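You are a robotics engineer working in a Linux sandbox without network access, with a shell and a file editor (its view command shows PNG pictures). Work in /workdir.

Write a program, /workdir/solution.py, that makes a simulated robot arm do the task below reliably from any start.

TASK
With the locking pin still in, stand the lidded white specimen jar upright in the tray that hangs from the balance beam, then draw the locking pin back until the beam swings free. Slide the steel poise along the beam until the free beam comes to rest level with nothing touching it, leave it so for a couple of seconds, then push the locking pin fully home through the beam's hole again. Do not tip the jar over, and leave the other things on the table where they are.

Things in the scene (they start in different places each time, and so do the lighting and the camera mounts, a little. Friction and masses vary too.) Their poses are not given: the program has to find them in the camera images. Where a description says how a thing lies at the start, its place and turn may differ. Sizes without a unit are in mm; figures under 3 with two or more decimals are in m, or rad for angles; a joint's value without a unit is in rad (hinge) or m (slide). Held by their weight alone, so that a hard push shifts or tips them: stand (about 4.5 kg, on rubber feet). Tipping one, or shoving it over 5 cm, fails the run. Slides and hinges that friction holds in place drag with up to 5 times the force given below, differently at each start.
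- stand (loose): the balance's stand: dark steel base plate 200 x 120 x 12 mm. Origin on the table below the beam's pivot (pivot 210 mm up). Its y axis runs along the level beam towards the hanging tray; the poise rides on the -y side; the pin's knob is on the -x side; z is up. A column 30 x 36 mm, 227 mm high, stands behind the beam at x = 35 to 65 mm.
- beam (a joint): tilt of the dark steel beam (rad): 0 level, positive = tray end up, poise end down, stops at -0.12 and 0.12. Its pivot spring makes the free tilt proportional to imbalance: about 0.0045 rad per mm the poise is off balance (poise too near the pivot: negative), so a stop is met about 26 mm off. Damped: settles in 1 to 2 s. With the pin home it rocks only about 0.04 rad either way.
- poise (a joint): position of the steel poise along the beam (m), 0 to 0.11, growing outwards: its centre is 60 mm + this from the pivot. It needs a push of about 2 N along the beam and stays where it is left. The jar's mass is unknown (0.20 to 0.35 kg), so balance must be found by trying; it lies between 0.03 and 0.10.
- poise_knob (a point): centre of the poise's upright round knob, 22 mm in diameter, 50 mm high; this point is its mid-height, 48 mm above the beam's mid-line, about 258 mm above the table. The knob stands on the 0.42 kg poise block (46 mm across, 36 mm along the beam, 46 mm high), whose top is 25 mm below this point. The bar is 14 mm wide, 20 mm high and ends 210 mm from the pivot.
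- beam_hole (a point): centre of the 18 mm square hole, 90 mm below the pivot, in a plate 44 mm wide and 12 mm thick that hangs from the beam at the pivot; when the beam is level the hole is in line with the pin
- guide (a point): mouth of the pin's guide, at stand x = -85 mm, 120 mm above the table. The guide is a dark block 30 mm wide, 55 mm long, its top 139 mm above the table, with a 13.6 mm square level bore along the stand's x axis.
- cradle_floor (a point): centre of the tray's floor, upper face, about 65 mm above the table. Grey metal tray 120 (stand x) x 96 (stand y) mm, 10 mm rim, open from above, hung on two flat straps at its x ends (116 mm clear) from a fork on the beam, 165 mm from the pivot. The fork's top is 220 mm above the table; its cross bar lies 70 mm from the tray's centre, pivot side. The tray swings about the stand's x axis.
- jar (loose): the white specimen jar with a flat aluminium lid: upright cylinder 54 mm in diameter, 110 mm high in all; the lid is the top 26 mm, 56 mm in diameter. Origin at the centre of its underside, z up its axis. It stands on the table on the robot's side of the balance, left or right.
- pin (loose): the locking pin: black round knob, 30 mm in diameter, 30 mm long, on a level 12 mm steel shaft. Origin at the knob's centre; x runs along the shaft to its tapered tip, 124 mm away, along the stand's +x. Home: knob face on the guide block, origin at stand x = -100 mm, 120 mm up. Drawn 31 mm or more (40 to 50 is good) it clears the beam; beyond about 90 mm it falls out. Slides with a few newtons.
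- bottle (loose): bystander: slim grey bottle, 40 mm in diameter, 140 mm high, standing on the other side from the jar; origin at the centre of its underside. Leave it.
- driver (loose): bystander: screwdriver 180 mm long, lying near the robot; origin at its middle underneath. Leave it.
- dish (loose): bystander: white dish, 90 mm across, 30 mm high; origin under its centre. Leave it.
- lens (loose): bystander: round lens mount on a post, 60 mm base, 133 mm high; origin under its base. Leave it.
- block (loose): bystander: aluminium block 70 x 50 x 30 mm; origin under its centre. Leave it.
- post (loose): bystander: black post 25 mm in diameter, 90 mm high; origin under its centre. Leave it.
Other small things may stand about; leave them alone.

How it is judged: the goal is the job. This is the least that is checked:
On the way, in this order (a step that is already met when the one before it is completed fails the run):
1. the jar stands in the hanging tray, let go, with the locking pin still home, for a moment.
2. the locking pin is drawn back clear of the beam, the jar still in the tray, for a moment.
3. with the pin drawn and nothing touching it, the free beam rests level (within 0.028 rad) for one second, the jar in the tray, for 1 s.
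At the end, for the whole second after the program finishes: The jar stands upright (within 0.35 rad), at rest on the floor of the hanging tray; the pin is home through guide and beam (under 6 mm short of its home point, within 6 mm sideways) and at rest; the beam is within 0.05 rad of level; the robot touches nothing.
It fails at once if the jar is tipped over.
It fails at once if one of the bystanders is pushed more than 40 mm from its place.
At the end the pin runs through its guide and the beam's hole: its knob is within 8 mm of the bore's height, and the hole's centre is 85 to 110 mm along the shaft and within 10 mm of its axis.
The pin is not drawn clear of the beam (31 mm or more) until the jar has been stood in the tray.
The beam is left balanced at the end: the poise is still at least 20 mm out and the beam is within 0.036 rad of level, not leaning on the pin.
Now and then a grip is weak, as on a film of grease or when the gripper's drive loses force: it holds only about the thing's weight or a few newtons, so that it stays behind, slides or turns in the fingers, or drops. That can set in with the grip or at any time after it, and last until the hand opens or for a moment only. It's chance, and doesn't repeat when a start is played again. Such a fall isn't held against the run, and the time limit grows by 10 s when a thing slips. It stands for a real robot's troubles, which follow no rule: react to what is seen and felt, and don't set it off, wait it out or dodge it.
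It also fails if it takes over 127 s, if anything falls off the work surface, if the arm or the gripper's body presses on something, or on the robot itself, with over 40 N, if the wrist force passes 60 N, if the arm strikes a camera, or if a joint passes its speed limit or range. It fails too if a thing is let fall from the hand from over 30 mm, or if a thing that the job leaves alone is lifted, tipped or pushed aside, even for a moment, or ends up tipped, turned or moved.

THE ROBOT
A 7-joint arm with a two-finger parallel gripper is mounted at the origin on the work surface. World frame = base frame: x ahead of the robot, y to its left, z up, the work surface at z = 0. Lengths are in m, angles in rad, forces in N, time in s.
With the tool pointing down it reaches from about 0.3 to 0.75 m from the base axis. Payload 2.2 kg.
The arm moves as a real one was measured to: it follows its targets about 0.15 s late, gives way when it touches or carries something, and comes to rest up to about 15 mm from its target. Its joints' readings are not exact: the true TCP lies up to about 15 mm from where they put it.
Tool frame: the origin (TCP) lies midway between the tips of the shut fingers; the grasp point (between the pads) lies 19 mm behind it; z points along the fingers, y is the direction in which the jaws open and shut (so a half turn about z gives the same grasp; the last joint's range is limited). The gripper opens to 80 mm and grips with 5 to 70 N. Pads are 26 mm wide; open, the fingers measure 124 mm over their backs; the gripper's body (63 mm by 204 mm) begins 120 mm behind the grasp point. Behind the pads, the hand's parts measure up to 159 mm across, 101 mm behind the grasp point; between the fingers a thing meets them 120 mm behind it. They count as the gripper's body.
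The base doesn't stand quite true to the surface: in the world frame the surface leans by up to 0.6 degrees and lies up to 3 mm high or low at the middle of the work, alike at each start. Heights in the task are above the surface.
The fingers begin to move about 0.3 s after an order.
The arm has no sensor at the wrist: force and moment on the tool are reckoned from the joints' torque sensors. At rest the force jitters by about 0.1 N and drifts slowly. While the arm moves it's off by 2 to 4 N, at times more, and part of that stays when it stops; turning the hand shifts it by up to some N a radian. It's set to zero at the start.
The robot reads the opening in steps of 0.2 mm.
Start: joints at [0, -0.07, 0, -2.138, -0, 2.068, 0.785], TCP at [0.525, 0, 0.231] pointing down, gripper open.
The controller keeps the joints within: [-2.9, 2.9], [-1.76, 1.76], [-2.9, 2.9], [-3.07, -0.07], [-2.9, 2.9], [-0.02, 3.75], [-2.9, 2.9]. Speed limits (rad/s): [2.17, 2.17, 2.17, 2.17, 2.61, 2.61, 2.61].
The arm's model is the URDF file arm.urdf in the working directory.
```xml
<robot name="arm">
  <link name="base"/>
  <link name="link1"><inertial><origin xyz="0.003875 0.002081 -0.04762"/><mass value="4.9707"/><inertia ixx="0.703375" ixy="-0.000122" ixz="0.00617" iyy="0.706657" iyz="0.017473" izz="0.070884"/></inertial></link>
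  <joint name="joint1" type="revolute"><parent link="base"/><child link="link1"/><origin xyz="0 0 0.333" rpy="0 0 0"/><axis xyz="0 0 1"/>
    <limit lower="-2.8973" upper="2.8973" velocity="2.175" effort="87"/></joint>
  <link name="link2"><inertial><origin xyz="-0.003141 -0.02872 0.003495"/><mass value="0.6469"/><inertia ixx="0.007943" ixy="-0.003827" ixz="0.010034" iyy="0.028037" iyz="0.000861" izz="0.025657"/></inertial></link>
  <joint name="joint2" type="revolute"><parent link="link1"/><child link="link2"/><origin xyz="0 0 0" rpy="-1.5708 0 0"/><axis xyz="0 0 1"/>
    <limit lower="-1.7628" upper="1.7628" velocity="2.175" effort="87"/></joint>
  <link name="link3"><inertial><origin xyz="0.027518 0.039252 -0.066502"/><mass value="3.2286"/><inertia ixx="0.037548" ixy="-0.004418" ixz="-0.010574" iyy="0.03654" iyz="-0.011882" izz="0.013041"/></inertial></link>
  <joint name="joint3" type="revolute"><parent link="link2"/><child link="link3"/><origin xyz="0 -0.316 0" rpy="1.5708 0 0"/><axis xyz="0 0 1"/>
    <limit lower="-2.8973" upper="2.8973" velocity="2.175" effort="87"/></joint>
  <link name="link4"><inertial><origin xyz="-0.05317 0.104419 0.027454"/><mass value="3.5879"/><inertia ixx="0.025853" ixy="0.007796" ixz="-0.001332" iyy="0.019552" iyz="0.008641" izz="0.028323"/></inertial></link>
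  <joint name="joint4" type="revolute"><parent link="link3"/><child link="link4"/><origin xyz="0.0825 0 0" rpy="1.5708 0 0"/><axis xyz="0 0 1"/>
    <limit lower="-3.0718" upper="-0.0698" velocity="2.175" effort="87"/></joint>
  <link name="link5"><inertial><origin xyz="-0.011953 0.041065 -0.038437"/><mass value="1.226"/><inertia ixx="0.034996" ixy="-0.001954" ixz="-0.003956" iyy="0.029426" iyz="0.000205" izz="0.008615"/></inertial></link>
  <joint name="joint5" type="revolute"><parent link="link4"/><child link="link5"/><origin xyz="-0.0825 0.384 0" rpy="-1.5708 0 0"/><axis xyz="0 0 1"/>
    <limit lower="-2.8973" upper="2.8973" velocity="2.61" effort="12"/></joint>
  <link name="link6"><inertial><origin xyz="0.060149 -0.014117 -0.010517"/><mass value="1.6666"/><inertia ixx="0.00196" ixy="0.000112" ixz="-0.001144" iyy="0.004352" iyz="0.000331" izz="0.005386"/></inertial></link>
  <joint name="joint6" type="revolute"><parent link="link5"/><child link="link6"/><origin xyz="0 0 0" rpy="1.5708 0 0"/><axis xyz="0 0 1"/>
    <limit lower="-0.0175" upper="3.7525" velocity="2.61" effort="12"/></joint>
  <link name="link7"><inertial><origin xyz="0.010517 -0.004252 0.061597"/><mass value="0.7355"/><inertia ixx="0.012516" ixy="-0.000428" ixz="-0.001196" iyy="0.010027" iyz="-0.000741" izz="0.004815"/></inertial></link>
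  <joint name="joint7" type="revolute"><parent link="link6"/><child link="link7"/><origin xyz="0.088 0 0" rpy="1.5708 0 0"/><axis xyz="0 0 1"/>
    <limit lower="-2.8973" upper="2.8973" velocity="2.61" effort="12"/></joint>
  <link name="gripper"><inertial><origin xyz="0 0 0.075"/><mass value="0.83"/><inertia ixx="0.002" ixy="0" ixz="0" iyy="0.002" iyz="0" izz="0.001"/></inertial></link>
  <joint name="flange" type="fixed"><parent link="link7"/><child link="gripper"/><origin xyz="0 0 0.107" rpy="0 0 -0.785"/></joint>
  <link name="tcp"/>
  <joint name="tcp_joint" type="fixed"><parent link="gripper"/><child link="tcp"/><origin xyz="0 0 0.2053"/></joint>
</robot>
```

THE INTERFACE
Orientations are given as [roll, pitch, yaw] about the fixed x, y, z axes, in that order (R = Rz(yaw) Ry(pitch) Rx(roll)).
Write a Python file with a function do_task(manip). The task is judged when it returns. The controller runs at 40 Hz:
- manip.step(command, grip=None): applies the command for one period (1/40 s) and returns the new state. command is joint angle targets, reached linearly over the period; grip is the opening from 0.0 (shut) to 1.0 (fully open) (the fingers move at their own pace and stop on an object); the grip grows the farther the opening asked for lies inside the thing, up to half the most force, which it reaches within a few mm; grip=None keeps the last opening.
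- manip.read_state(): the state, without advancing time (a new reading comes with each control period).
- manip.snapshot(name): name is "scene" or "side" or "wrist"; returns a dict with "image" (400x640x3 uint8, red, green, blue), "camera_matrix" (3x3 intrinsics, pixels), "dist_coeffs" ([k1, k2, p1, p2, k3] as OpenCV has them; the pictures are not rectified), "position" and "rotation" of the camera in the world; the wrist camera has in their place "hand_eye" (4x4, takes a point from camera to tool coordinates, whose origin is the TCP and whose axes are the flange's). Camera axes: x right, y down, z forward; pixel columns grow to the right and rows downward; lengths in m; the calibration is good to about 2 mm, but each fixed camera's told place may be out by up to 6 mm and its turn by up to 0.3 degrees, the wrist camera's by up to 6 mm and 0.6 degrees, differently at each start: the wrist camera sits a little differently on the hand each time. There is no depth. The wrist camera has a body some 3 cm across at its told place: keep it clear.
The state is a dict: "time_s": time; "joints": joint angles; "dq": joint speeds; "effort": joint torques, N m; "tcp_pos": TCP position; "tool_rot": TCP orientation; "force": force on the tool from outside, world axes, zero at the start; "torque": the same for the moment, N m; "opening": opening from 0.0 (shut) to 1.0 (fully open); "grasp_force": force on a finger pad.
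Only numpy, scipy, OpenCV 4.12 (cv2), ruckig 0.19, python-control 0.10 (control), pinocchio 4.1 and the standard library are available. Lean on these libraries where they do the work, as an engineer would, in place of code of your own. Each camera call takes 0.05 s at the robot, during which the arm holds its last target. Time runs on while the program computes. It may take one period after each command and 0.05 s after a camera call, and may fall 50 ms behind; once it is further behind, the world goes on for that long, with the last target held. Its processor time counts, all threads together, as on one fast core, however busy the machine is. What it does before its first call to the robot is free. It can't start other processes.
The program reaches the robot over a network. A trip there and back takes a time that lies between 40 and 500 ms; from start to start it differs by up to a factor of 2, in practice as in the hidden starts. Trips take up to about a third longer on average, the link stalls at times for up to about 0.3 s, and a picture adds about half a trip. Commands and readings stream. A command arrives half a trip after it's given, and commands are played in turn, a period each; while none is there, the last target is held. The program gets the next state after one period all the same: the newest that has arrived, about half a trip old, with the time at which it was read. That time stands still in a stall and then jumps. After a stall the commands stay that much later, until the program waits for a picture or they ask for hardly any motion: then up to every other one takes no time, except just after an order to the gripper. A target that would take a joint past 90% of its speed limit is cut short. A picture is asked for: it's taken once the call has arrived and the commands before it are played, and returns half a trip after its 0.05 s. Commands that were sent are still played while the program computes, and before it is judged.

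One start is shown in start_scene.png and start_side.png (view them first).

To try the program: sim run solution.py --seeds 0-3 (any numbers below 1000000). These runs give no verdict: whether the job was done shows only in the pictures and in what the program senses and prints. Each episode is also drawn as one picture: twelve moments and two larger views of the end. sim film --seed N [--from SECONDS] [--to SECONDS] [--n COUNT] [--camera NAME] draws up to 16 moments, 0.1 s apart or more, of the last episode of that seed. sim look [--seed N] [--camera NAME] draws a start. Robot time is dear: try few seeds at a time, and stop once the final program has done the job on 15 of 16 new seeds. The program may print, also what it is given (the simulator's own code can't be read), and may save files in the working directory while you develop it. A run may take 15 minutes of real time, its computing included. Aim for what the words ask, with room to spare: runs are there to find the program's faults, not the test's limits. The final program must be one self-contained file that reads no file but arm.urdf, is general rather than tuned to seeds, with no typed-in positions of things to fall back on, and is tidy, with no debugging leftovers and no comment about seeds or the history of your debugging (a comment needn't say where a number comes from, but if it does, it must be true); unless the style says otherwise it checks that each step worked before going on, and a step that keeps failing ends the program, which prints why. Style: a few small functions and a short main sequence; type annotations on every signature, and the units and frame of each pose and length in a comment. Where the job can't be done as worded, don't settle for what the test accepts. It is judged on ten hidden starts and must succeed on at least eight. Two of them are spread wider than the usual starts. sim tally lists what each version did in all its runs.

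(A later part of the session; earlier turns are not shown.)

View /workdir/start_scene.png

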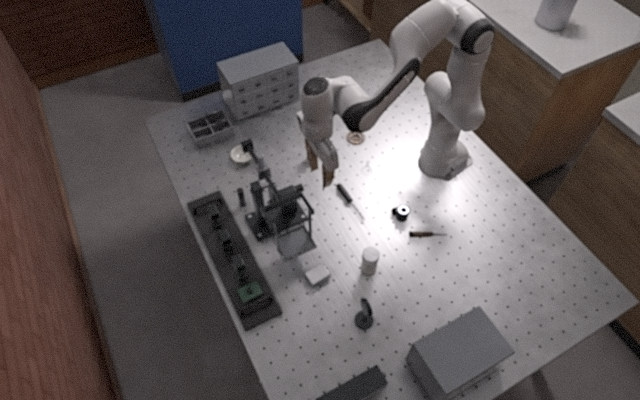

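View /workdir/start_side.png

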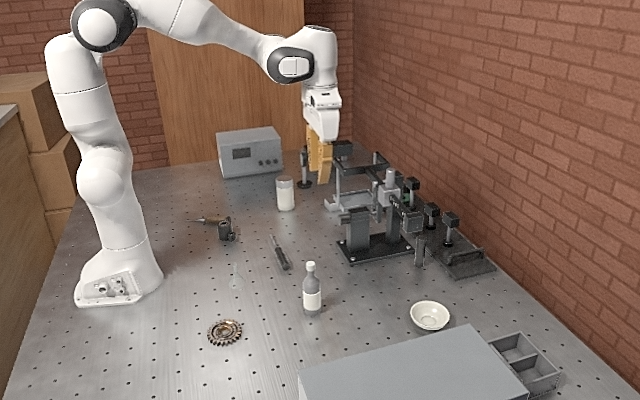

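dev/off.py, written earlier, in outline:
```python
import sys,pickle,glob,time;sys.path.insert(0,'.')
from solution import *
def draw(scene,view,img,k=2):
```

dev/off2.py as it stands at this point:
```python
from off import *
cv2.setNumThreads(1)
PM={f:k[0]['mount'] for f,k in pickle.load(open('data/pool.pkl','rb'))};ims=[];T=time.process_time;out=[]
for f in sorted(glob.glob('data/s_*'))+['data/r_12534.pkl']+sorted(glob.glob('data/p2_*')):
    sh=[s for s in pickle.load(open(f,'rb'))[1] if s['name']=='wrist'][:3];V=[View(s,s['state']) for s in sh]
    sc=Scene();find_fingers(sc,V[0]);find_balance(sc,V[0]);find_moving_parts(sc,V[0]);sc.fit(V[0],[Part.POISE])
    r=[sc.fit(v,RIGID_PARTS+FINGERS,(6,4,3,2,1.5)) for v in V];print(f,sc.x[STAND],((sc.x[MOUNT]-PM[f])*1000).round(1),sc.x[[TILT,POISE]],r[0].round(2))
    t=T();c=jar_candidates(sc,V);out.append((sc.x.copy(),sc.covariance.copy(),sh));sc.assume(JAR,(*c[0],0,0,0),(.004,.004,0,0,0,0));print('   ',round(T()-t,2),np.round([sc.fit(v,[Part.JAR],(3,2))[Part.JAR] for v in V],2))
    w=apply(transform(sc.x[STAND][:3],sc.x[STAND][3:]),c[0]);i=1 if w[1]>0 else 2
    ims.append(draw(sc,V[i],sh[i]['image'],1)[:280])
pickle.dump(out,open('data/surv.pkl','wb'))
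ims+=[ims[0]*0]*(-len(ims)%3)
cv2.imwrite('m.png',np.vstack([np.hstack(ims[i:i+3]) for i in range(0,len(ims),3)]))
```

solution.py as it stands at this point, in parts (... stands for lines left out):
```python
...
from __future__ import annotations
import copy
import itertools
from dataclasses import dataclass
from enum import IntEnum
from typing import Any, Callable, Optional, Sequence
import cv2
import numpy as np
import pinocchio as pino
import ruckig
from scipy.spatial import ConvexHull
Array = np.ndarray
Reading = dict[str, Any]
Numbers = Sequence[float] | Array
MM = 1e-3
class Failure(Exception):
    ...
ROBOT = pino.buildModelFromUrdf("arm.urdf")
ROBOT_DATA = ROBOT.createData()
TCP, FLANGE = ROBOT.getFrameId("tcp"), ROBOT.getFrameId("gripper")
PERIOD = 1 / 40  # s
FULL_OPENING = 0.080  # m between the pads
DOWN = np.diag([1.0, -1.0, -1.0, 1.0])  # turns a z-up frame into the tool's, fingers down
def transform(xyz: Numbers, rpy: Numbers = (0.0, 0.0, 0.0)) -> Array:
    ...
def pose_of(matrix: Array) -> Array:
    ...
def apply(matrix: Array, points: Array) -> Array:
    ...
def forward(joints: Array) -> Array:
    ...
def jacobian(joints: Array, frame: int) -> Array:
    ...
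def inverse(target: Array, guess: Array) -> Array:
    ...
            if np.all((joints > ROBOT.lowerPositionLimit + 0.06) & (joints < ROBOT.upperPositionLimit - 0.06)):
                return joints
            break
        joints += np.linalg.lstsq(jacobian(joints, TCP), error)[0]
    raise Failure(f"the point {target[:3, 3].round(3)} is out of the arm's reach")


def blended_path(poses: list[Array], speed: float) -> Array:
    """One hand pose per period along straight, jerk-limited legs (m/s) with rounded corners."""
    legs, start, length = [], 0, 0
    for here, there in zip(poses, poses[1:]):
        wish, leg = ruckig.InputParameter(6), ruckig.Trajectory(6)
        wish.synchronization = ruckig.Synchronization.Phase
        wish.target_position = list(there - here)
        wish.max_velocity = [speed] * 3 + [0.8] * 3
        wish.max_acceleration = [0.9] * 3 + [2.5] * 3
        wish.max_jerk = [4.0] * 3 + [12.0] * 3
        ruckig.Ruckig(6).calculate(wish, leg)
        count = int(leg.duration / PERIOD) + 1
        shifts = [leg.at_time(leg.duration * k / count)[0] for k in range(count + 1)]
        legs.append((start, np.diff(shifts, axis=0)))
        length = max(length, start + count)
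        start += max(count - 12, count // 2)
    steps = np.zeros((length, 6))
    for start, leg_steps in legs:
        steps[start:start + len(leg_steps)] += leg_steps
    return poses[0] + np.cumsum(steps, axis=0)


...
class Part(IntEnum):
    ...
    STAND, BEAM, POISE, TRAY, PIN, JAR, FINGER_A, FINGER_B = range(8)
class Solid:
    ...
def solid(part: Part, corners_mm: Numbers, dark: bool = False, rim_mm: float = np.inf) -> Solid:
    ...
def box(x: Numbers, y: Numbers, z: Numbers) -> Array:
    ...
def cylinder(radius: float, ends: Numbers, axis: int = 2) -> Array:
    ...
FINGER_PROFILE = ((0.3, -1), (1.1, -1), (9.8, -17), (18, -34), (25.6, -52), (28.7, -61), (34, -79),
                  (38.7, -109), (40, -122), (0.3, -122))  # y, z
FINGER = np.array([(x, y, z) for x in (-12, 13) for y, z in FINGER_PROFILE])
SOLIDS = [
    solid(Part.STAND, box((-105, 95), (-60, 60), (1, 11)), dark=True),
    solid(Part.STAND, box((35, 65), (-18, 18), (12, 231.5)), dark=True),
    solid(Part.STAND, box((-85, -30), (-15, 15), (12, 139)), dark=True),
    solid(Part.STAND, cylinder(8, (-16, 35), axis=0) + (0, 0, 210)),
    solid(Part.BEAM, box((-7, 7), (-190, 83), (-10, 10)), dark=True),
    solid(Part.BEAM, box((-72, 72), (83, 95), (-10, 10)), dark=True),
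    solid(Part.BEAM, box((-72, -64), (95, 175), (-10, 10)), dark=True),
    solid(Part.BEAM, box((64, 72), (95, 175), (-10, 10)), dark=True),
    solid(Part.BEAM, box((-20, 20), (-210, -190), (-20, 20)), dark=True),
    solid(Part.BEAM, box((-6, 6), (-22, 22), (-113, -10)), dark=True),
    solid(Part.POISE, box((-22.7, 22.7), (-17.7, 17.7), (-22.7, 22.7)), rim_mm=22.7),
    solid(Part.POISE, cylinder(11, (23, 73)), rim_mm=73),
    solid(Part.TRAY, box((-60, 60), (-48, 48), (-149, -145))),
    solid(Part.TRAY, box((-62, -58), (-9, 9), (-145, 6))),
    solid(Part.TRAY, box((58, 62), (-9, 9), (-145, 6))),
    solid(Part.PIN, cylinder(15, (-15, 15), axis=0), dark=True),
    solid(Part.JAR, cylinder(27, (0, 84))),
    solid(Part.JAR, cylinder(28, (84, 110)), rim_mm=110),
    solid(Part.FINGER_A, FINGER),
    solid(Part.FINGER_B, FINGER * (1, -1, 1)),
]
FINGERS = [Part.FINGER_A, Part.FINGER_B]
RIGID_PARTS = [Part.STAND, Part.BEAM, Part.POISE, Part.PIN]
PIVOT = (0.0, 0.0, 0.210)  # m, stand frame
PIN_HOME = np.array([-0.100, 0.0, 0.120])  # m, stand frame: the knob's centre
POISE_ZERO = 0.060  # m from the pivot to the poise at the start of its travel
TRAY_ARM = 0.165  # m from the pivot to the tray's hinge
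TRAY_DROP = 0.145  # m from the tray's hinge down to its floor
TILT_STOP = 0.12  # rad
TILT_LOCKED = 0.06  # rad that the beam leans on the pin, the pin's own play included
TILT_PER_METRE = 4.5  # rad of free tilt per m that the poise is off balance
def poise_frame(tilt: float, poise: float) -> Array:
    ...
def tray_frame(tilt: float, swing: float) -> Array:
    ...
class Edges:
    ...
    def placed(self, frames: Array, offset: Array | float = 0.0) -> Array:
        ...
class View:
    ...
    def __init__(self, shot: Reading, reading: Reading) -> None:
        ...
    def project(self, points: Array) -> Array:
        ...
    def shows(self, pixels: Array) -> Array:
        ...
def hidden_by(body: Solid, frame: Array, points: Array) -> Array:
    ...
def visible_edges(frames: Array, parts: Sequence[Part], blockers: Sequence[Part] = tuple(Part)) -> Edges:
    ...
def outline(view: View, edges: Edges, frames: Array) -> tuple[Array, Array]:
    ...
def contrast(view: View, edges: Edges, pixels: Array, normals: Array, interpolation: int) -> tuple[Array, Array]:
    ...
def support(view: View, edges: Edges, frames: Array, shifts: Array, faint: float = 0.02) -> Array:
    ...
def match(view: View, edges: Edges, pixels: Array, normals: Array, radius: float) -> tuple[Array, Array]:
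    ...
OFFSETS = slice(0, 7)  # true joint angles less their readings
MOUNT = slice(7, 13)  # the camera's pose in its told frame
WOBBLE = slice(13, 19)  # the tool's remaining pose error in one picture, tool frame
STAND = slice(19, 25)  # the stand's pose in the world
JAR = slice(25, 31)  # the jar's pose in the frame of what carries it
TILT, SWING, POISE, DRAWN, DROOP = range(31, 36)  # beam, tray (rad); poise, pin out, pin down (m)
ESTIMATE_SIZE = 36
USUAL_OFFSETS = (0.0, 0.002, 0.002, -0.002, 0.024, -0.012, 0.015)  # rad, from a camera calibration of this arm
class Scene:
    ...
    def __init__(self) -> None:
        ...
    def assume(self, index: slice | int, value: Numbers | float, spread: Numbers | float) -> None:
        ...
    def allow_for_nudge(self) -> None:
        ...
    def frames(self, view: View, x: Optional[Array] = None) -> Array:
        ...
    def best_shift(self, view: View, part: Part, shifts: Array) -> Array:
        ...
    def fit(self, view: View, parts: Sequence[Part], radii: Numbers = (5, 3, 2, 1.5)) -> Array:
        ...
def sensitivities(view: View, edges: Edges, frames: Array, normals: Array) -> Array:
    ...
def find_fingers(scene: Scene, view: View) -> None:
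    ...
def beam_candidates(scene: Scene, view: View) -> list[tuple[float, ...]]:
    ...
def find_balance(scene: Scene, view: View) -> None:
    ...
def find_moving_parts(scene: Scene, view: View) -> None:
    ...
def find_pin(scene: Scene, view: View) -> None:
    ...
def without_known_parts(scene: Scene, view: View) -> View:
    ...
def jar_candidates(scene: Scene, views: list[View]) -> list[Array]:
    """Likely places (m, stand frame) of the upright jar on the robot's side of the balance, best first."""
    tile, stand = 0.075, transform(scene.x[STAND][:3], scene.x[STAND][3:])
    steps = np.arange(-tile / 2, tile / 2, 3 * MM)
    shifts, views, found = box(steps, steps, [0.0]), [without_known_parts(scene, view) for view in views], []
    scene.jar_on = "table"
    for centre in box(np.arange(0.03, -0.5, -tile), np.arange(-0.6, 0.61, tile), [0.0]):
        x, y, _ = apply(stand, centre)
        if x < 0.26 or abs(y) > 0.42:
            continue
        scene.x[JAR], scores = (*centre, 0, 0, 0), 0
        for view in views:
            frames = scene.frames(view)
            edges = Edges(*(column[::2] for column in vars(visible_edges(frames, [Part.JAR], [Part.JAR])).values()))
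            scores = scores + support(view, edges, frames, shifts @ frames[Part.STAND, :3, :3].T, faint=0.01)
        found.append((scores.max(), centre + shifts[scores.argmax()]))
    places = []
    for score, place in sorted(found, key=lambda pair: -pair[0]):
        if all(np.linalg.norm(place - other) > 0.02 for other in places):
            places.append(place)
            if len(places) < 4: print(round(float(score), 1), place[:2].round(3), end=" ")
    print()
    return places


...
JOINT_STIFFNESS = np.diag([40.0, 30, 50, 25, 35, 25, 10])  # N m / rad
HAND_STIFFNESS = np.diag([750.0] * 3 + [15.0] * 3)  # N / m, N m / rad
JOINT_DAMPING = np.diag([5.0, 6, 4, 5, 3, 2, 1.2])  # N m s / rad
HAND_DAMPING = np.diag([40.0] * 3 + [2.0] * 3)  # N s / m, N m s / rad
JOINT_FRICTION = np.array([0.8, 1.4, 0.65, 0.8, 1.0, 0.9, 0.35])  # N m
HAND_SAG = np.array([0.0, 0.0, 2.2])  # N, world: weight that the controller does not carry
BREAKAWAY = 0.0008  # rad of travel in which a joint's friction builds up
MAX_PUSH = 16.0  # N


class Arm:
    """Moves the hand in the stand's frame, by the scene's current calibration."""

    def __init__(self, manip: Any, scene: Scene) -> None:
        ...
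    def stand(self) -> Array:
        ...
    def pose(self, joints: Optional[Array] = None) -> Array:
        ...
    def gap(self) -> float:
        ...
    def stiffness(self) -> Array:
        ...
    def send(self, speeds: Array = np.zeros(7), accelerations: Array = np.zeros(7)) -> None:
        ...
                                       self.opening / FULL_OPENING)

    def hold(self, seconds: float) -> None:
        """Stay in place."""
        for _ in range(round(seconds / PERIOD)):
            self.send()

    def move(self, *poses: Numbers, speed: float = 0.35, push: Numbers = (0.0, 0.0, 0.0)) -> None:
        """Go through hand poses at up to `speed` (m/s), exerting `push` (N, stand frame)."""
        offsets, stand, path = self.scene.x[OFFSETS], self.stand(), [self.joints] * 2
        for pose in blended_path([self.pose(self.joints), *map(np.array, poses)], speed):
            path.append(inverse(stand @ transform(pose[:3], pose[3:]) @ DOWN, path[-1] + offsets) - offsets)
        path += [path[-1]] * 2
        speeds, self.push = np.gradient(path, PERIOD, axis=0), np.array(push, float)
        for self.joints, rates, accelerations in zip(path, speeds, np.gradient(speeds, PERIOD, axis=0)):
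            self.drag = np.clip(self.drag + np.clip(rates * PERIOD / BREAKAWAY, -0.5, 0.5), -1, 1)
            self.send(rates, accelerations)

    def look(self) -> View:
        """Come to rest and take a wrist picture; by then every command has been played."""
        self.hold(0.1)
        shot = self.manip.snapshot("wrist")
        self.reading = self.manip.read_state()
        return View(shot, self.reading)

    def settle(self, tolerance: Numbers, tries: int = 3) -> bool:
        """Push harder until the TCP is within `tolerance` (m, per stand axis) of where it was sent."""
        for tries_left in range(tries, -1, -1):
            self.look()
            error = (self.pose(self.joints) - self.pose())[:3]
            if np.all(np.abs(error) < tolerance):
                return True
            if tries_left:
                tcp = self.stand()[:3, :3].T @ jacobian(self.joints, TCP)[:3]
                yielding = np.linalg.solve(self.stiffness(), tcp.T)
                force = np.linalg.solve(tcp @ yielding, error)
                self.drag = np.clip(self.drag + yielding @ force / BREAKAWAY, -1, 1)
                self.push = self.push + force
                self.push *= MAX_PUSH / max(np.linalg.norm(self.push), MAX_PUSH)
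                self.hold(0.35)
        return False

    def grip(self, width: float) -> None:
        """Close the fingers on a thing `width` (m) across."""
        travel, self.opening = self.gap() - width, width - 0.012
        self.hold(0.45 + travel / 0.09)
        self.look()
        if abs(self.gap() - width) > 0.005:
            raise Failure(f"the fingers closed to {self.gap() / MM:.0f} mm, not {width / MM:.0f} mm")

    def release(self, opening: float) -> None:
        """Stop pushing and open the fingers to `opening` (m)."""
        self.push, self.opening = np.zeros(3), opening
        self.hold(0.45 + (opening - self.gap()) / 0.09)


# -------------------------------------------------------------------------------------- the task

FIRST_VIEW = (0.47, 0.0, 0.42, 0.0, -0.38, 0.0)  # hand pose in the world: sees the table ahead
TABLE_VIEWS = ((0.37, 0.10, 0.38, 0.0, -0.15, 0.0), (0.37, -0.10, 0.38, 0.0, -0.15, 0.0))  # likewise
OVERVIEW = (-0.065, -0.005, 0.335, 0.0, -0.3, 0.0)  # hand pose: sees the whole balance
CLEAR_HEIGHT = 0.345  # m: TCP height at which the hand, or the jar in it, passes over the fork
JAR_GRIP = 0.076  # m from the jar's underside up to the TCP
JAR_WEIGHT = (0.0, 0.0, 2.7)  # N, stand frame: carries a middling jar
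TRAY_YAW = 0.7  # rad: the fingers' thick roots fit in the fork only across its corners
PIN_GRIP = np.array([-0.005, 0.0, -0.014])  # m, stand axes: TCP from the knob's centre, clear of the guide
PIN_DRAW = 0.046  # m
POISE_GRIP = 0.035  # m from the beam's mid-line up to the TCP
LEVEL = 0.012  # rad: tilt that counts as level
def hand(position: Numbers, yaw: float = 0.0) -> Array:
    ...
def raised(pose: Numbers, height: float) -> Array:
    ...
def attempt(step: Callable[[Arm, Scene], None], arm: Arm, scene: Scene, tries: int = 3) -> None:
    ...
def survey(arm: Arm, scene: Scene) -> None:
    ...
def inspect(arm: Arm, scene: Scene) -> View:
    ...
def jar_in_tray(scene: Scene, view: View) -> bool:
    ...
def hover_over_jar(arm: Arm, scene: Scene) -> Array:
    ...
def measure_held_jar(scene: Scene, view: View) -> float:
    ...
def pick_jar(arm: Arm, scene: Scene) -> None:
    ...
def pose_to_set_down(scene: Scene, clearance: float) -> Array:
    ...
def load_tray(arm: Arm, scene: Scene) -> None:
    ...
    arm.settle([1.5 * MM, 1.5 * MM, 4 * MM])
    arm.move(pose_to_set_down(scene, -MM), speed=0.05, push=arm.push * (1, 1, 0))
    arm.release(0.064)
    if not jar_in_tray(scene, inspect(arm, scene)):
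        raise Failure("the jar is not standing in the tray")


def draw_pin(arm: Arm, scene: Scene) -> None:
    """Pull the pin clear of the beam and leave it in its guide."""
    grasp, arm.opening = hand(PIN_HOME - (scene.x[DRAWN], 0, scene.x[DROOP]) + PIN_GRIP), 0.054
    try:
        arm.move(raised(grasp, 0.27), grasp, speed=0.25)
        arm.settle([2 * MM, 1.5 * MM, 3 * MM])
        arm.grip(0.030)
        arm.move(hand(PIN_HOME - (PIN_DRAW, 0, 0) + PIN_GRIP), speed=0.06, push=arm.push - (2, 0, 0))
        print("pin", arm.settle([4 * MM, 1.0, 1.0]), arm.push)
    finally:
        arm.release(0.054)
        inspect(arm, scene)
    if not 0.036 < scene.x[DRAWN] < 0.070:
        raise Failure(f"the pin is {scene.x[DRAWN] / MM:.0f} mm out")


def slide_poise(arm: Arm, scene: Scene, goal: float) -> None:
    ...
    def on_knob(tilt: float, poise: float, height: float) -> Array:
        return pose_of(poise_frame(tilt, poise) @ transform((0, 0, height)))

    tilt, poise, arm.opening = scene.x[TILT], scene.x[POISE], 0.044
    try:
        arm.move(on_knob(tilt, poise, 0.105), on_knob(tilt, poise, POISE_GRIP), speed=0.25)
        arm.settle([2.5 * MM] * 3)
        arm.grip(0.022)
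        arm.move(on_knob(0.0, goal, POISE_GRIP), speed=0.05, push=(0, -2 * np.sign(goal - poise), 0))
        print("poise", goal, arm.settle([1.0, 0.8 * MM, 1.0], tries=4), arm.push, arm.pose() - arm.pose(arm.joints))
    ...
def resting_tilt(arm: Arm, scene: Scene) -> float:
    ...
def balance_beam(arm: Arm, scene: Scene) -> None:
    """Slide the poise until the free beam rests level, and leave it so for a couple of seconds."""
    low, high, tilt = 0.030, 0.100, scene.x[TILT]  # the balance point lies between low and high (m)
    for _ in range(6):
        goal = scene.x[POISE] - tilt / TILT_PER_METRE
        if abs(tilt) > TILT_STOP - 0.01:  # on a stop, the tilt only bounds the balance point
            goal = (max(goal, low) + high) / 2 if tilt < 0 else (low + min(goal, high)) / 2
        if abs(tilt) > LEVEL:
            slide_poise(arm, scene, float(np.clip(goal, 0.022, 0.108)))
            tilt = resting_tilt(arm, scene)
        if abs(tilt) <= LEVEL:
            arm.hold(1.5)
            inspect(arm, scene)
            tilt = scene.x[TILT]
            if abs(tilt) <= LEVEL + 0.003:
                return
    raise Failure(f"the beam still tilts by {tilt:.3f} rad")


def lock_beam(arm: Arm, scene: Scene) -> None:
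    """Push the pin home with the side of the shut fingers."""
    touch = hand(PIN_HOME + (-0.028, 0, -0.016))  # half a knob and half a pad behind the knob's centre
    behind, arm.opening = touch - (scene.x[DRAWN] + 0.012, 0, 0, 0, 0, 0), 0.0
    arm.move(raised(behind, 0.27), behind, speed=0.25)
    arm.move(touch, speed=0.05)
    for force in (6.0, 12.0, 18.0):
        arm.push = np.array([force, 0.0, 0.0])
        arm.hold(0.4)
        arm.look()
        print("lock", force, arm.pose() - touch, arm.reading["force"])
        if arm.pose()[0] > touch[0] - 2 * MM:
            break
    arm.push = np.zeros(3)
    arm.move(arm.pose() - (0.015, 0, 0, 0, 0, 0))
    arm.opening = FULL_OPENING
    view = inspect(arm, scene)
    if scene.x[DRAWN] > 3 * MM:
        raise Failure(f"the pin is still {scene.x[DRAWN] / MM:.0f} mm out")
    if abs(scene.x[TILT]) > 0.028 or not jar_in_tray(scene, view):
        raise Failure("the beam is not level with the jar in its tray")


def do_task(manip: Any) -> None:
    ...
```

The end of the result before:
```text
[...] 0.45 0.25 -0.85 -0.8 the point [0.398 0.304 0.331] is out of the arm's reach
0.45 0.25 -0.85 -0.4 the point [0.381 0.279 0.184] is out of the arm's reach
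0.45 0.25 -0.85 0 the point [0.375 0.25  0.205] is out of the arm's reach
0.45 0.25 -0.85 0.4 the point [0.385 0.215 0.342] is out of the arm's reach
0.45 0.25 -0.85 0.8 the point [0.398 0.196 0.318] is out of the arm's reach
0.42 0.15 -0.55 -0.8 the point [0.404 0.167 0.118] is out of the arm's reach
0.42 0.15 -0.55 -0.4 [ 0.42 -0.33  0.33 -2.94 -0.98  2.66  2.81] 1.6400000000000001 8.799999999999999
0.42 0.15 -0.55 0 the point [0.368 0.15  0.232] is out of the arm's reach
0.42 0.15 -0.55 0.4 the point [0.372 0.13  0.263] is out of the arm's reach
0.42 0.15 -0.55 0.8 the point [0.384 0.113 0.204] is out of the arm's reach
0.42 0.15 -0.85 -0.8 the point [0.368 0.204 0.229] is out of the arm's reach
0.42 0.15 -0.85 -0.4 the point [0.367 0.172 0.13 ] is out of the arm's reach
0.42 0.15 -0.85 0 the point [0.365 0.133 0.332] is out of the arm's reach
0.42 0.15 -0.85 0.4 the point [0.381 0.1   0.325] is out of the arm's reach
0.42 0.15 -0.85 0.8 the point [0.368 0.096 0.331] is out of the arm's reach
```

```bash
cd /workdir; python - <<'E'
s=open('solution.py').read()
def rep(a,b,new):
    global s
    i=s.index(a);j=s.index(b,i) if b else len(s);s=s[:i]+new+s[j:]
def sub(a,b):
    global s
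    assert s.count(a)==1,(a,s.count(a));s=s.replace(a,b)
sub("MAX_PUSH = 16.0  # N","MAX_PUSH = 14.0  # N\nMAX_JOINT_SPEED = 1.3  # rad / s")
rep("    def move(self","    def look(self",'''    def joint_path(self, poses: Sequence[Numbers], speed: float) -> Array:
        """Joint readings, one row per period, that take the hand through the poses at `speed` (m/s)."""
        offsets, stand, path = self.scene.x[OFFSETS], self.stand(), [self.joints]
        for pose in blended_path([self.pose(self.joints), *poses], speed):
            path.append(inverse(stand @ transform(pose[:3], pose[3:]) @ DOWN, path[-1] + offsets) - offsets)
        return np.array(path)

    def can_follow(self, poses: Sequence[Numbers]) -> bool:
        """Whether the hand poses can be passed without a whipping wrist or a tightly folded elbow."""
        try:
            path = self.joint_path(poses, 0.3)
        except Failure:
            return False
        return np.abs(np.diff(path, axis=0)).max() < 2.5 * PERIOD and path[:, 3].min() > -2.92

    def move(self, *poses: Numbers, speed: float = 0.3, push: Numbers = (0.0, 0.0, 0.0)) -> None:
        """Go through hand poses at up to `speed` (m/s), exerting `push` (N, stand frame)."""
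        path = self.joint_path(poses, speed)
        stretch = max(np.abs(np.diff(path, axis=0)).max() / PERIOD / MAX_JOINT_SPEED, 1.0)
        ticks = np.arange(-1, len(path) * stretch + 2) / stretch
        path = np.column_stack([np.interp(ticks, np.arange(len(path)), joint) for joint in path.T])
        speeds, self.push = np.gradient(path, PERIOD, axis=0), np.array(push, float)
        for self.joints, rates, accelerations in zip(path, speeds, np.gradient(speeds, PERIOD, axis=0)):
            self.drag = np.clip(self.drag + np.clip(rates * PERIOD / BREAKAWAY, -0.5, 0.5), -1, 1)
            self.send(rates, accelerations)

''')
sub("def blended_path(poses: list[Array]","def blended_path(poses: Sequence[Numbers]")
sub("list(there - here)","list(np.subtract(there, here))")
sub("return poses[0] + np.cumsum(steps, axis=0)","return np.cumsum(steps, axis=0) + poses[0]")
rep("    def settle(self","    def release(self",'''    def settle(self, tolerance: Numbers, tries: int = 3) -> View:
        """Push harder until the TCP is within `tolerance` (m, per stand axis) of where it was sent."""
        view = self.look()
        for _ in range(tries):
            error = (self.pose(self.joints) - self.pose())[:3]
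            if np.all(np.abs(error) < tolerance):
                break
            tcp = self.stand()[:3, :3].T @ jacobian(self.joints, TCP)[:3]
            yielding = np.linalg.solve(self.stiffness(), tcp.T)
            force = 0.85 * np.linalg.solve(tcp @ yielding, error)
            self.drag = np.clip(self.drag + yielding @ force / BREAKAWAY, -1, 1)
            self.push = self.push + force
            self.push *= MAX_PUSH / max(np.linalg.norm(self.push), MAX_PUSH)
            self.hold(0.35)
            view = self.look()
        print(f"{self.reading['time_s']:.1f} settle", _, ((self.pose() - self.pose(self.joints))[:3] / MM).round(1), self.push.round(1))
        return view

    def grip(self, width: float) -> None:
        """Close the fingers on a thing `width` (m) across, which sinks a little into the pads."""
        travel, self.opening = self.gap() - width, width - 0.012
        self.hold(0.45 + travel / 0.09)
        self.look()
        if not -0.007 < self.gap() - width < 0.004:
            raise Failure(f"the fingers closed to {self.gap() / MM:.0f} mm, not {width / MM:.0f} mm")

''')
rep("# -------------------------------------------------------------------------------------- the task","def draw_pin",'''# ------------------------------------------------------------------------- getting at the jar

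JAR_GRIP = 0.076  # m from the jar's underside up to the TCP
JAR_OPENING = 0.074  # m
JAR_RADIUS = 0.028  # m
SAFE_HEIGHT = 0.315  # m: TCP height at which the empty hand passes over the balance
ROOM = 0.008  # m that the hand keeps from the balance

# Faces of the open fingers, their holders, the gripper's body and the camera (mm, z-up hand frame).
HAND_HULLS = [ConvexHull(corners * MM).equations for corners in (
    *(FINGER * (1, side, -1) + (0, side * JAR_OPENING / MM / 2, 0) for side in (1, -1)),
    box((-25, 25), (-80, 80), (118, 140)), box((-32, 32), (-102, 102), (139, 300)), box((30, 87), (-12, 32), (165, 230)))]


def hand(position: Numbers, yaw: float = 0.0) -> Array:
    """Hand pose with the fingers straight down and the TCP at `position` (m, stand frame)."""
    return np.array([*position, 0.0, 0.0, yaw])


def raised(pose: Numbers, height: float) -> Array:
    """A hand pose moved to another height (m above the table)."""
    return np.array([*pose[:2], height, *pose[3:]])


def balance_points(scene: Scene, view: View) -> Array:
    """Points along all the balance's edges (m, stand frame)."""
    frames = scene.frames(view)
    frames = np.linalg.inv(frames[Part.STAND]) @ frames
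    return np.vstack([apply(frames[body.part], body.points) for body in SOLIDS if body.part < Part.JAR])


def hand_has_room(obstacles: Array, poses: Sequence[Array], room: float) -> bool:
    """Whether the hand stays `room` (m) from the obstacle points all along its way through the poses."""
    for pose in blended_path(poses, 0.2)[::-3]:
        local = np.linalg.solve(transform(pose[:3], pose[3:]), np.c_[obstacles, np.ones(len(obstacles))].T)
        if any((hull @ local).max(axis=0).min() < room for hull in HAND_HULLS):
            return False
    return True


def jar_room(obstacles: Array, base: Array, height: float) -> float:
    """Sideways room (m) of a jar at `base` (m, stand frame) from the obstacle points below `height`."""
    return np.linalg.norm(obstacles[obstacles[:, 2] < height, :2] - base[:2], axis=1).min() - JAR_RADIUS


def approach(base: Array, lean: float, yaw: float) -> list[Array]:
    """Hand poses from above down to the lid of a jar at `base` (m, stand frame), leaning back by `lean`."""
    pads = transform(base + (0, 0, JAR_GRIP + 0.019), (0, -lean, yaw))
    top, near, grasp = (pose_of(pads @ transform((0, 0, back))) for back in (0.14, 0.07, -0.019))
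    return [hand((*top[:2], SAFE_HEIGHT), yaw), near, grasp]


def plan_lift(arm: Arm, obstacles: Array, base: Array, room: float) -> Optional[list[Array]]:
    """An upright approach to a jar at `base` (m, stand frame) that can be lifted straight up, if any."""
    if jar_room(obstacles, base, np.inf) > room:
        for yaw in (0.0, 0.4, -0.4):
            poses = approach(base, 0.0, yaw)
            if hand_has_room(obstacles, poses, room) and arm.can_follow(poses):
                return poses
    return None


def plan_pull(arm: Arm, obstacles: Array, base: Array) -> tuple[list[Array], list[Array]]:
    """Leaning approaches to a jar too close to the balance, and to the nearest free place behind it."""
    least_room = min(jar_room(obstacles, base, 0.13), ROOM) - MM
    for lean, yaw in itertools.product((0.2, 0.35, 0.5, 0.65, 0.8), (0.0, 0.3, -0.3, 0.6, -0.6, 0.9, -0.9)):
        way_in = approach(base, lean, yaw)
        if not hand_has_room(obstacles, way_in, ROOM) or not arm.can_follow(way_in):
            continue
        for distance in np.arange(0.015, 0.17, 0.015):
            place = base - distance * np.array([np.cos(yaw), np.sin(yaw), 0])
            way_out = approach(place, lean, yaw)
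            if jar_room(obstacles, place, 0.13) < least_room:
                break
            if plan_lift(arm, obstacles, place, ROOM + 0.004):
                if hand_has_room(obstacles, [way_in[-1], *way_out[::-1]], ROOM) and arm.can_follow(way_in + way_out[::-1]):
                    return way_in, way_out
                break
    raise Failure("the hand cannot get at the jar")


# -------------------------------------------------------------------------------------- the task

FIRST_VIEW = (0.43, 0.0, 0.45, 0.0, -0.35, 0.0)  # hand pose in the world: sees the table ahead
TABLE_VIEWS = ((0.35, 0.13, 0.37, 0.0, -0.1, 0.0), (0.35, -0.13, 0.37, 0.0, -0.1, 0.0))  # likewise, nearer by
OVERVIEW = (-0.065, -0.005, 0.335, 0.0, -0.3, 0.0)  # hand pose: sees the whole balance
CARRY_HEIGHT = 0.345  # m: TCP height at which the jar passes over the fork
JAR_WEIGHT = (0.0, 0.0, 2.7)  # N, stand frame: carries a middling jar
TRAY_YAW = 0.7  # rad: the fingers' thick roots fit in the fork only across its corners
PIN_GRIP = np.array([-0.005, 0.0, -0.014])  # m, stand axes: TCP from the knob's centre, clear of the guide
PIN_DRAW = 0.046  # m
POISE_GRIP = 0.035  # m from the beam's mid-line up to the TCP
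LEVEL = 0.010  # rad: tilt that counts as level


def attempt(step: Callable[[Arm, Scene], None], arm: Arm, scene: Scene, tries: int = 3) -> None:
    """Run a step until it works."""
    for _ in range(tries):
        try:
            step(arm, scene)
            return
        except Failure as failure:
            print(f"{arm.reading['time_s']:.1f} s: {step.__name__} failed: {failure}")
    raise Failure(f"{step.__name__} failed {tries} times")


def rise_to(arm: Arm, pose: Numbers) -> None:
    """Go to a hand pose above the balance, straight up at first if the hand is low."""
    here = arm.pose(arm.joints)
    arm.move(*([raised(here, SAFE_HEIGHT)] if here[2] < SAFE_HEIGHT - 0.01 else []), pose)


def look_from(arm: Arm, world_pose: Numbers) -> View:
    """Take a picture from a hand pose given in the world."""
    rise_to(arm, pose_of(np.linalg.solve(arm.stand(), transform(world_pose[:3], world_pose[3:]))))
    return arm.look()


def inspect(arm: Arm, scene: Scene) -> View:
    """Go to the overview, if not there yet, and measure the beam, the poise and the pin."""
    if np.abs(arm.pose(arm.joints) - OVERVIEW).max() > 0.02:
        rise_to(arm, OVERVIEW)
        scene.allow_for_nudge()
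    view = arm.look()
    arm.opening = FULL_OPENING
    find_moving_parts(scene, view)
    find_pin(scene, view)
    shares = scene.fit(view, RIGID_PARTS, (6, 4, 3, 2, 1.5))
    print(f"{arm.reading['time_s']:.1f} inspect", shares[:5].round(2), scene.x[TILT:].round(4), scene.x[STAND].round(4))
    if shares[[Part.STAND, Part.BEAM, Part.POISE]].min() < 0.25:
        raise Failure("cannot make out the balance")
    return view


def survey(arm: Arm, scene: Scene) -> None:
    """Calibrate the camera, find the balance and confirm it from close by."""
    scene.assume(STAND, 0.0, 0.0)
    view = look_from(arm, FIRST_VIEW)
    find_fingers(scene, view)
    find_balance(scene, view)
    scene.fit(inspect(arm, scene), FINGERS, (3, 2, 1.5))


def jar_in_tray(scene: Scene, view: View) -> bool:
    """Whether the picture shows the jar standing upright on the tray's floor."""
    steps = np.arange(-32, 32.1, 1.5) * MM
    scene.jar_on, scene.x[JAR] = "tray", (0, 0, -TRAY_DROP, 0, 0, 0)
    shift = scene.best_shift(view, Part.JAR, box(steps, steps, [0.0]))
    scene.assume(JAR, scene.x[JAR] + (*shift, 0, 0, 0), (3 * MM, 3 * MM, MM, 0.02, 0.01, 0))
    share = scene.fit(view, [Part.JAR], (3, 2, 1.5))[Part.JAR]
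    print("jar in tray", share, scene.x[JAR].round(4))
    return share > 0.5


def find_jar(arm: Arm, scene: Scene) -> View:
    """Find the jar standing on the table and confirm it from another side; returns the last picture."""
    views = [arm.look()]
    for pose in TABLE_VIEWS:
        views.append(look_from(arm, pose))
        scene.fit(views[-1], RIGID_PARTS + FINGERS)
    for place in jar_candidates(scene, views)[:3]:
        outwards = np.sign(apply(arm.stand(), place)[1])
        rise_to(arm, (place[0] - 0.06, place[1] + 0.09 * outwards, SAFE_HEIGHT, 0, -0.15, 0))
        scene.assume(JAR, (*place, 0, 0, 0), (4 * MM, 4 * MM, 0, 0, 0, 0))
        last = arm.look()
        shares = [scene.fit(view, [Part.JAR], (3, 2, 1.5))[Part.JAR] for view in (*views, last)]
        print(f"{arm.reading['time_s']:.1f} jar", np.round(shares, 2), place.round(4), scene.x[JAR].round(4))
        if shares[-1] > 0.35 and sum(sorted(shares)[-3:]) > 1.5:
            return last
    raise Failure("cannot find the jar standing on the table")


def measure_held_jar(scene: Scene, view: View) -> float:
    """Fit the jar's pose in the upright hand; returns how far it has slid down (m)."""
    if view.opening < 0.048:
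        raise Failure("the jar has slipped out of the fingers")
    scene.jar_on, scene.x[JAR] = "hand", (0, 0, -JAR_GRIP - 0.01, 0, 0, 0)
    shifts = box(np.arange(-10, 10.1, 1.0) * MM, [-MM, 0, MM], np.arange(-26, 18.1, 1.0) * MM)
    shift = scene.best_shift(view, Part.JAR, shifts)
    scene.assume(JAR, scene.x[JAR] + (*shift, 0, 0, 0), (3 * MM, MM, 3 * MM, 0.005, 0.05, 0))
    share = scene.fit(view, [Part.JAR], (6, 4, 3, 2))[Part.JAR]
    print("held", round(share, 2), scene.x[JAR].round(4), round(view.opening, 4))
    return -JAR_GRIP - scene.x[JAR][2]


def grip_jar(arm: Arm, way_in: list[Array]) -> None:
    """Come down on the jar and close on its lid; backs out again if that fails."""
    arm.opening = JAR_OPENING
    arm.move(*way_in, speed=0.2)
    arm.settle([2.5 * MM] * 3)
    try:
        arm.grip(2 * JAR_RADIUS)
    except Failure:
        leave_jar(arm, way_in)
        raise


def leave_jar(arm: Arm, way_in: list[Array]) -> None:
    """Let go of the standing jar and back out along an approach."""
    arm.release(JAR_OPENING)
    arm.move(*way_in[-2::-1], speed=0.2)
    arm.opening = FULL_OPENING


def pick_jar(arm: Arm, scene: Scene) -> None:
    """Lift the jar just off the table, after pulling it out from under the balance if need be."""
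    obstacles = balance_points(scene, find_jar(arm, scene))
    if not plan_lift(arm, obstacles, scene.x[JAR][:3], ROOM):
        way_in, way_out = plan_pull(arm, obstacles, scene.x[JAR][:3])
        print("pull", way_in[-1].round(3), way_out[-1].round(3))
        grip_jar(arm, way_in)
        arm.move(*(raised(way[-1], way[-1][2] + 0.008) for way in (way_in, way_out)), speed=0.08, push=JAR_WEIGHT)
        arm.move(way_out[-1])
        leave_jar(arm, way_out)
        find_jar(arm, scene)
    way_in = plan_lift(arm, obstacles, scene.x[JAR][:3], ROOM)
    if not way_in:
        raise Failure("the jar is still too close to the balance")
    grip_jar(arm, way_in)
    arm.move(raised(way_in[-1], JAR_GRIP + 0.018), push=JAR_WEIGHT)
    view = arm.look()
    slid = measure_held_jar(scene, view) if view.opening > 0.048 else 0.018
    if slid > 0.007:
        arm.move(raised(way_in[-1], JAR_GRIP + min(slid, 0.018) - 2 * MM))
        leave_jar(arm, way_in)
        raise Failure("the jar slides in the fingers")


def pose_to_set_down(scene: Scene, clearance: float) -> Array:
    """Hand pose that holds the jar upright, `clearance` (m) over the middle of the loaded tray."""
    floor = apply(tray_frame(-TILT_LOCKED, 0.0), np.array([0, 0, clearance - TRAY_DROP]))
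    return pose_of(transform(floor, (0, 0, TRAY_YAW)) @ np.linalg.inv(transform(scene.x[JAR][:3], scene.x[JAR][3:])))


def load_tray(arm: Arm, scene: Scene) -> None:
    """Stand the jar in the tray and let go of it."""
    pick_jar(arm, scene)
    here, over = raised(arm.pose(arm.joints), CARRY_HEIGHT), pose_to_set_down(scene, 0.055)
    detour = [hand((-0.11, y, CARRY_HEIGHT)) for y in (-0.15, 0.0) if here[1] < y - 0.03 and here[0] > -0.15]
    arm.move(here, *detour, raised(over, CARRY_HEIGHT), over, push=JAR_WEIGHT)  # the detour is round the poise
    try:
        view = arm.look()
        measure_held_jar(scene, view)
        scene.fit(view, RIGID_PARTS)
        arm.move(pose_to_set_down(scene, 0.025), speed=0.1, push=JAR_WEIGHT)
        measure_held_jar(scene, arm.settle([2 * MM, 2 * MM, 4 * MM]))
        arm.move(pose_to_set_down(scene, -MM), speed=0.05, push=arm.push * (1, 1, 0))
    except Failure as failure:
        print(f"{arm.reading['time_s']:.1f} s: {failure}")  # it may have landed in the tray all the same
    arm.release(0.063)
    if not jar_in_tray(scene, inspect(arm, scene)):
        raise Failure("the jar is not standing in the tray")


''')
sub('''push=arm.push - (2, 0, 0))
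        print("pin", arm.settle([4 * MM, 1.0, 1.0]), arm.push)''','''push=arm.push - (1, 0, 0))
        arm.settle([4 * MM, np.inf, np.inf])''')
sub('''print("poise", goal, arm.settle([1.0, 0.8 * MM, 1.0], tries=4), arm.push, arm.pose() - arm.pose(arm.joints))''','''print("goal", goal)
        arm.settle([np.inf, MM, np.inf])''')
sub("low, high, tilt = 0.030, 0.100, scene.x[TILT]","low, high, tilt = 0.030, 0.100, resting_tilt(arm, scene)")
sub("touch - (scene.x[DRAWN] + 0.012,","touch - (max(scene.x[DRAWN], PIN_DRAW) + 0.012,")
sub("if x < 0.26 or abs(y) > 0.42:","if x < 0.25 or abs(y) > 0.45:")
open('solution.py','w').write(s)
E
cat > dev/plan_t.py <<'E'
from off import *
import collections
class M:
    def __init__(s): s.q=np.array([0,-0.07,0,-2.138,0,2.068,0.785]);s.n=0;s.lo=s.q.copy();s.hi=s.q.copy()
    def read_state(s): return dict(joints=s.q,opening=1,time_s=0)
    def step(s,q,g): s.q=q;s.n+=1;s.lo=np.minimum(s.lo,q);s.hi=np.maximum(s.hi,q);return s.read_state()
sh=pickle.load(open('data/r_12534.pkl','rb'))[1][0];view=View(sh,sh['state'])
rng=np.random.default_rng(int(sys.argv[1]));C=collections.Counter();lo=np.full(7,9.);hi=-lo
for i in range(int(sys.argv[2])):
    sc=Scene();m=M();arm=Arm(m,sc)
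    sc.x[STAND]=[rng.uniform(.48,.70),rng.uniform(-.17,.19),0,0,-.01,rng.uniform(-.3,.3)];sc.x[TILT]=.055;sc.x[POISE]=rng.uniform(0,.025)
    w=np.array([rng.uniform(.28 if i%4==0 else .44,.58),rng.choice([-1,1])*rng.uniform(.14,.42 if i%4==0 else .33),0]);j=apply(np.linalg.inv(arm.stand()),w);j[2]=0
    ob=balance_points(sc,view)
    if jar_room(ob,j,.12)<.003 or (abs(j[0])<.1 and abs(j[1])<.06) or (abs(j[0])<.06 and abs(j[1]-.165)<.05) or j[0]>.04: continue
    try:
        st='views';arm.move(OVERVIEW)
        for p in TABLE_VIEWS: rise_to(arm,pose_of(np.linalg.solve(arm.stand(),transform(p[:3],p[3:]))))
        rise_to(arm,(j[0]-.06,j[1]+.09*np.sign(w[1]),SAFE_HEIGHT,0,-.15,0));t=time.process_time();st='plan'
        way=plan_lift(arm,ob,j,ROOM)
        if not way:
            a,b=plan_pull(arm,ob,j);C['pull']+=1;print('pull',j[:2],a[-1][4:],np.linalg.norm(a[-1]-b[-1]).round(3),round(time.process_time()-t,2));st='pull'
            arm.move(*a,speed=.2);arm.move(b[-1]);arm.move(*b[-2::-1],speed=.2);j=j+(b[-1]-a[-1])[:3]
            for p in TABLE_VIEWS: rise_to(arm,pose_of(np.linalg.solve(arm.stand(),transform(p[:3],p[3:]))))
            way=plan_lift(arm,ob,j,ROOM)
        st='rest';arm.move(*way);here=raised(way[-1],CARRY_HEIGHT);arm.move(here,hand((0,.165,.345),.7),hand((0,.165,.13),.7));rise_to(arm,OVERVIEW)
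        st='pin';arm.move(hand((-.19,0,.27)),hand((-.19,0,.104)));rise_to(arm,OVERVIEW);arm.move(hand((0,-.17,.245)));C['ok']+=1;lo=np.minimum(lo,m.lo);hi=np.maximum(hi,m.hi)
    except Failure as e: C['fail']+=1;print('FAIL',st,e,j[:2],w[:2],sc.x[STAND][[0,1,5]])
print(C,lo,hi)
E
export OMP_NUM_THREADS=1 OPENBLAS_NUM_THREADS=1; python dev/plan_t.py 0 200
```

```text
FAIL plan the hand cannot get at the jar [ 0.0308 -0.0913] [ 0.5262 -0.2129] [ 0.4862 -0.1253  0.1024]
FAIL rest the point [0.656 0.328 0.345] is out of the arm's reach [-0.2121  0.0184] [0.4865 0.1778] [0.6994 0.1831 0.1113]
FAIL plan the hand cannot get at the jar [-0.0372  0.248 ] [0.5421 0.3162] [0.6416 0.086  0.2592]
FAIL pin the point [ 0.717 -0.316  0.254] is out of the arm's reach [-0.1508 -0.1306] [ 0.574  -0.3248] [ 0.6929 -0.1647  0.2182]
FAIL pin the point [ 0.721 -0.289  0.246] is out of the arm's reach [-0.3195 -0.0852] [ 0.3942 -0.2769] [ 0.6876 -0.1243  0.2189]
FAIL rest the point [0.699 0.23  0.345] is out of the arm's reach [-0.0854 -0.4293] [ 0.5608 -0.3074] [ 0.6948  0.1092 -0.1147]
pull [-0.0825  0.2385] [-0.2 -0.3] 0.015 0.29
pull [-0.1001  0.137 ] [-0.2  0. ] 0.045 0.28
FAIL rest the point [0.678 0.282 0.345] is out of the arm's reach [-0.1691  0.1443] [0.5244 0.2645] [ 0.6919  0.1183 -0.0112]
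FAIL pin the point [ 0.711 -0.312  0.246] is out of the arm's reach [-0.1047  0.4652] [0.4856 0.2884] [ 0.681  -0.1465  0.201 ]
pull [-0.0166 -0.252 ] [-0.2  0.6] 0.045 0.36
pull [-0.1003  0.1267] [-0.2  0. ] 0.045 0.21
pull [ 0.0146 -0.211 ] [-0.65  0.6 ] 0.09 0.34
pull [ 0.0248 -0.1992] [-0.8  0.6] 0.105 0.46
pull [-0.0833  0.2335] [-0.2 -0.3] 0.015 0.24
FAIL rest the point [0.668 0.312 0.345] is out of the arm's reach [-0.1641 -0.0178] [0.5076 0.1747] [ 0.6726  0.169  -0.1429]
pull [ 0.0061 -0.1748] [-0.8  0.3] 0.09 0.61
FAIL pin the point [ 0.291 -0.053  0.103] is out of the arm's reach [-0.053   0.3505] [0.45   0.2884] [ 0.4821 -0.0646 -0.0596]
pull [ 0.0238 -0.1929] [-0.8  0.9] 0.105 0.32
FAIL rest the point [0.695 0.235 0.345] is out of the arm's reach [-0.0845 -0.4108] [ 0.5234 -0.2799] [ 0.6808  0.1089 -0.1819]
pull [-0.0488 -0.148 ] [-0.2  0. ] 0.03 0.28
pull [-0.0152 -0.2264] [-0.35  0.3 ] 0.045 0.33
FAIL rest the point [0.699 0.224 0.345] is out of the arm's reach [-0.1727  0.1931] [0.548  0.2753] [ 0.6868  0.0565 -0.1649]
pull [-0.11    0.1781] [-0.2  0. ] 0.06 0.32
pull [ 0.0329 -0.2449] [-0.5  0.9] 0.105 0.42
FAIL rest the point [0.686 0.26  0.345] is out of the arm's reach [-0.2274  0.0971] [0.464 0.234] [ 0.6704  0.0979 -0.1794]
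pull [-0.0822  0.0931] [-0.35  0.  ] 0.06 0.38
pull [-0.137   0.0593] [-0.2  0. ] 0.015 0.26
FAIL rest the point [0.664 0.318 0.345] is out of the arm's reach [-0.152   0.0593] [0.5566 0.2705] [ 0.672   0.1757 -0.2795]
FAIL rest the point [0.698 0.23  0.345] is out of the arm's reach [-0.122  -0.4073] [ 0.4879 -0.2966] [ 0.6793  0.0831 -0.176 ]
pull [-0.0765 -0.1085] [-0.2  0. ] 0.015 0.28
FAIL rest the point [0.699 0.228 0.343] is out of the arm's reach [-0.2464 -0.3964] [ 0.4438 -0.3252] [ 0.6992  0.0655 -0.0229]
Counter({'ok': 134, 'fail': 16, 'pull': 16}) [-1.1407 -1.019  -0.4825 -2.9789 -0.695   1.3016 -1.6647] [ 0.8612  0.9018  0.6106 -0.3643  1.7589  2.9274  1.9825]
```

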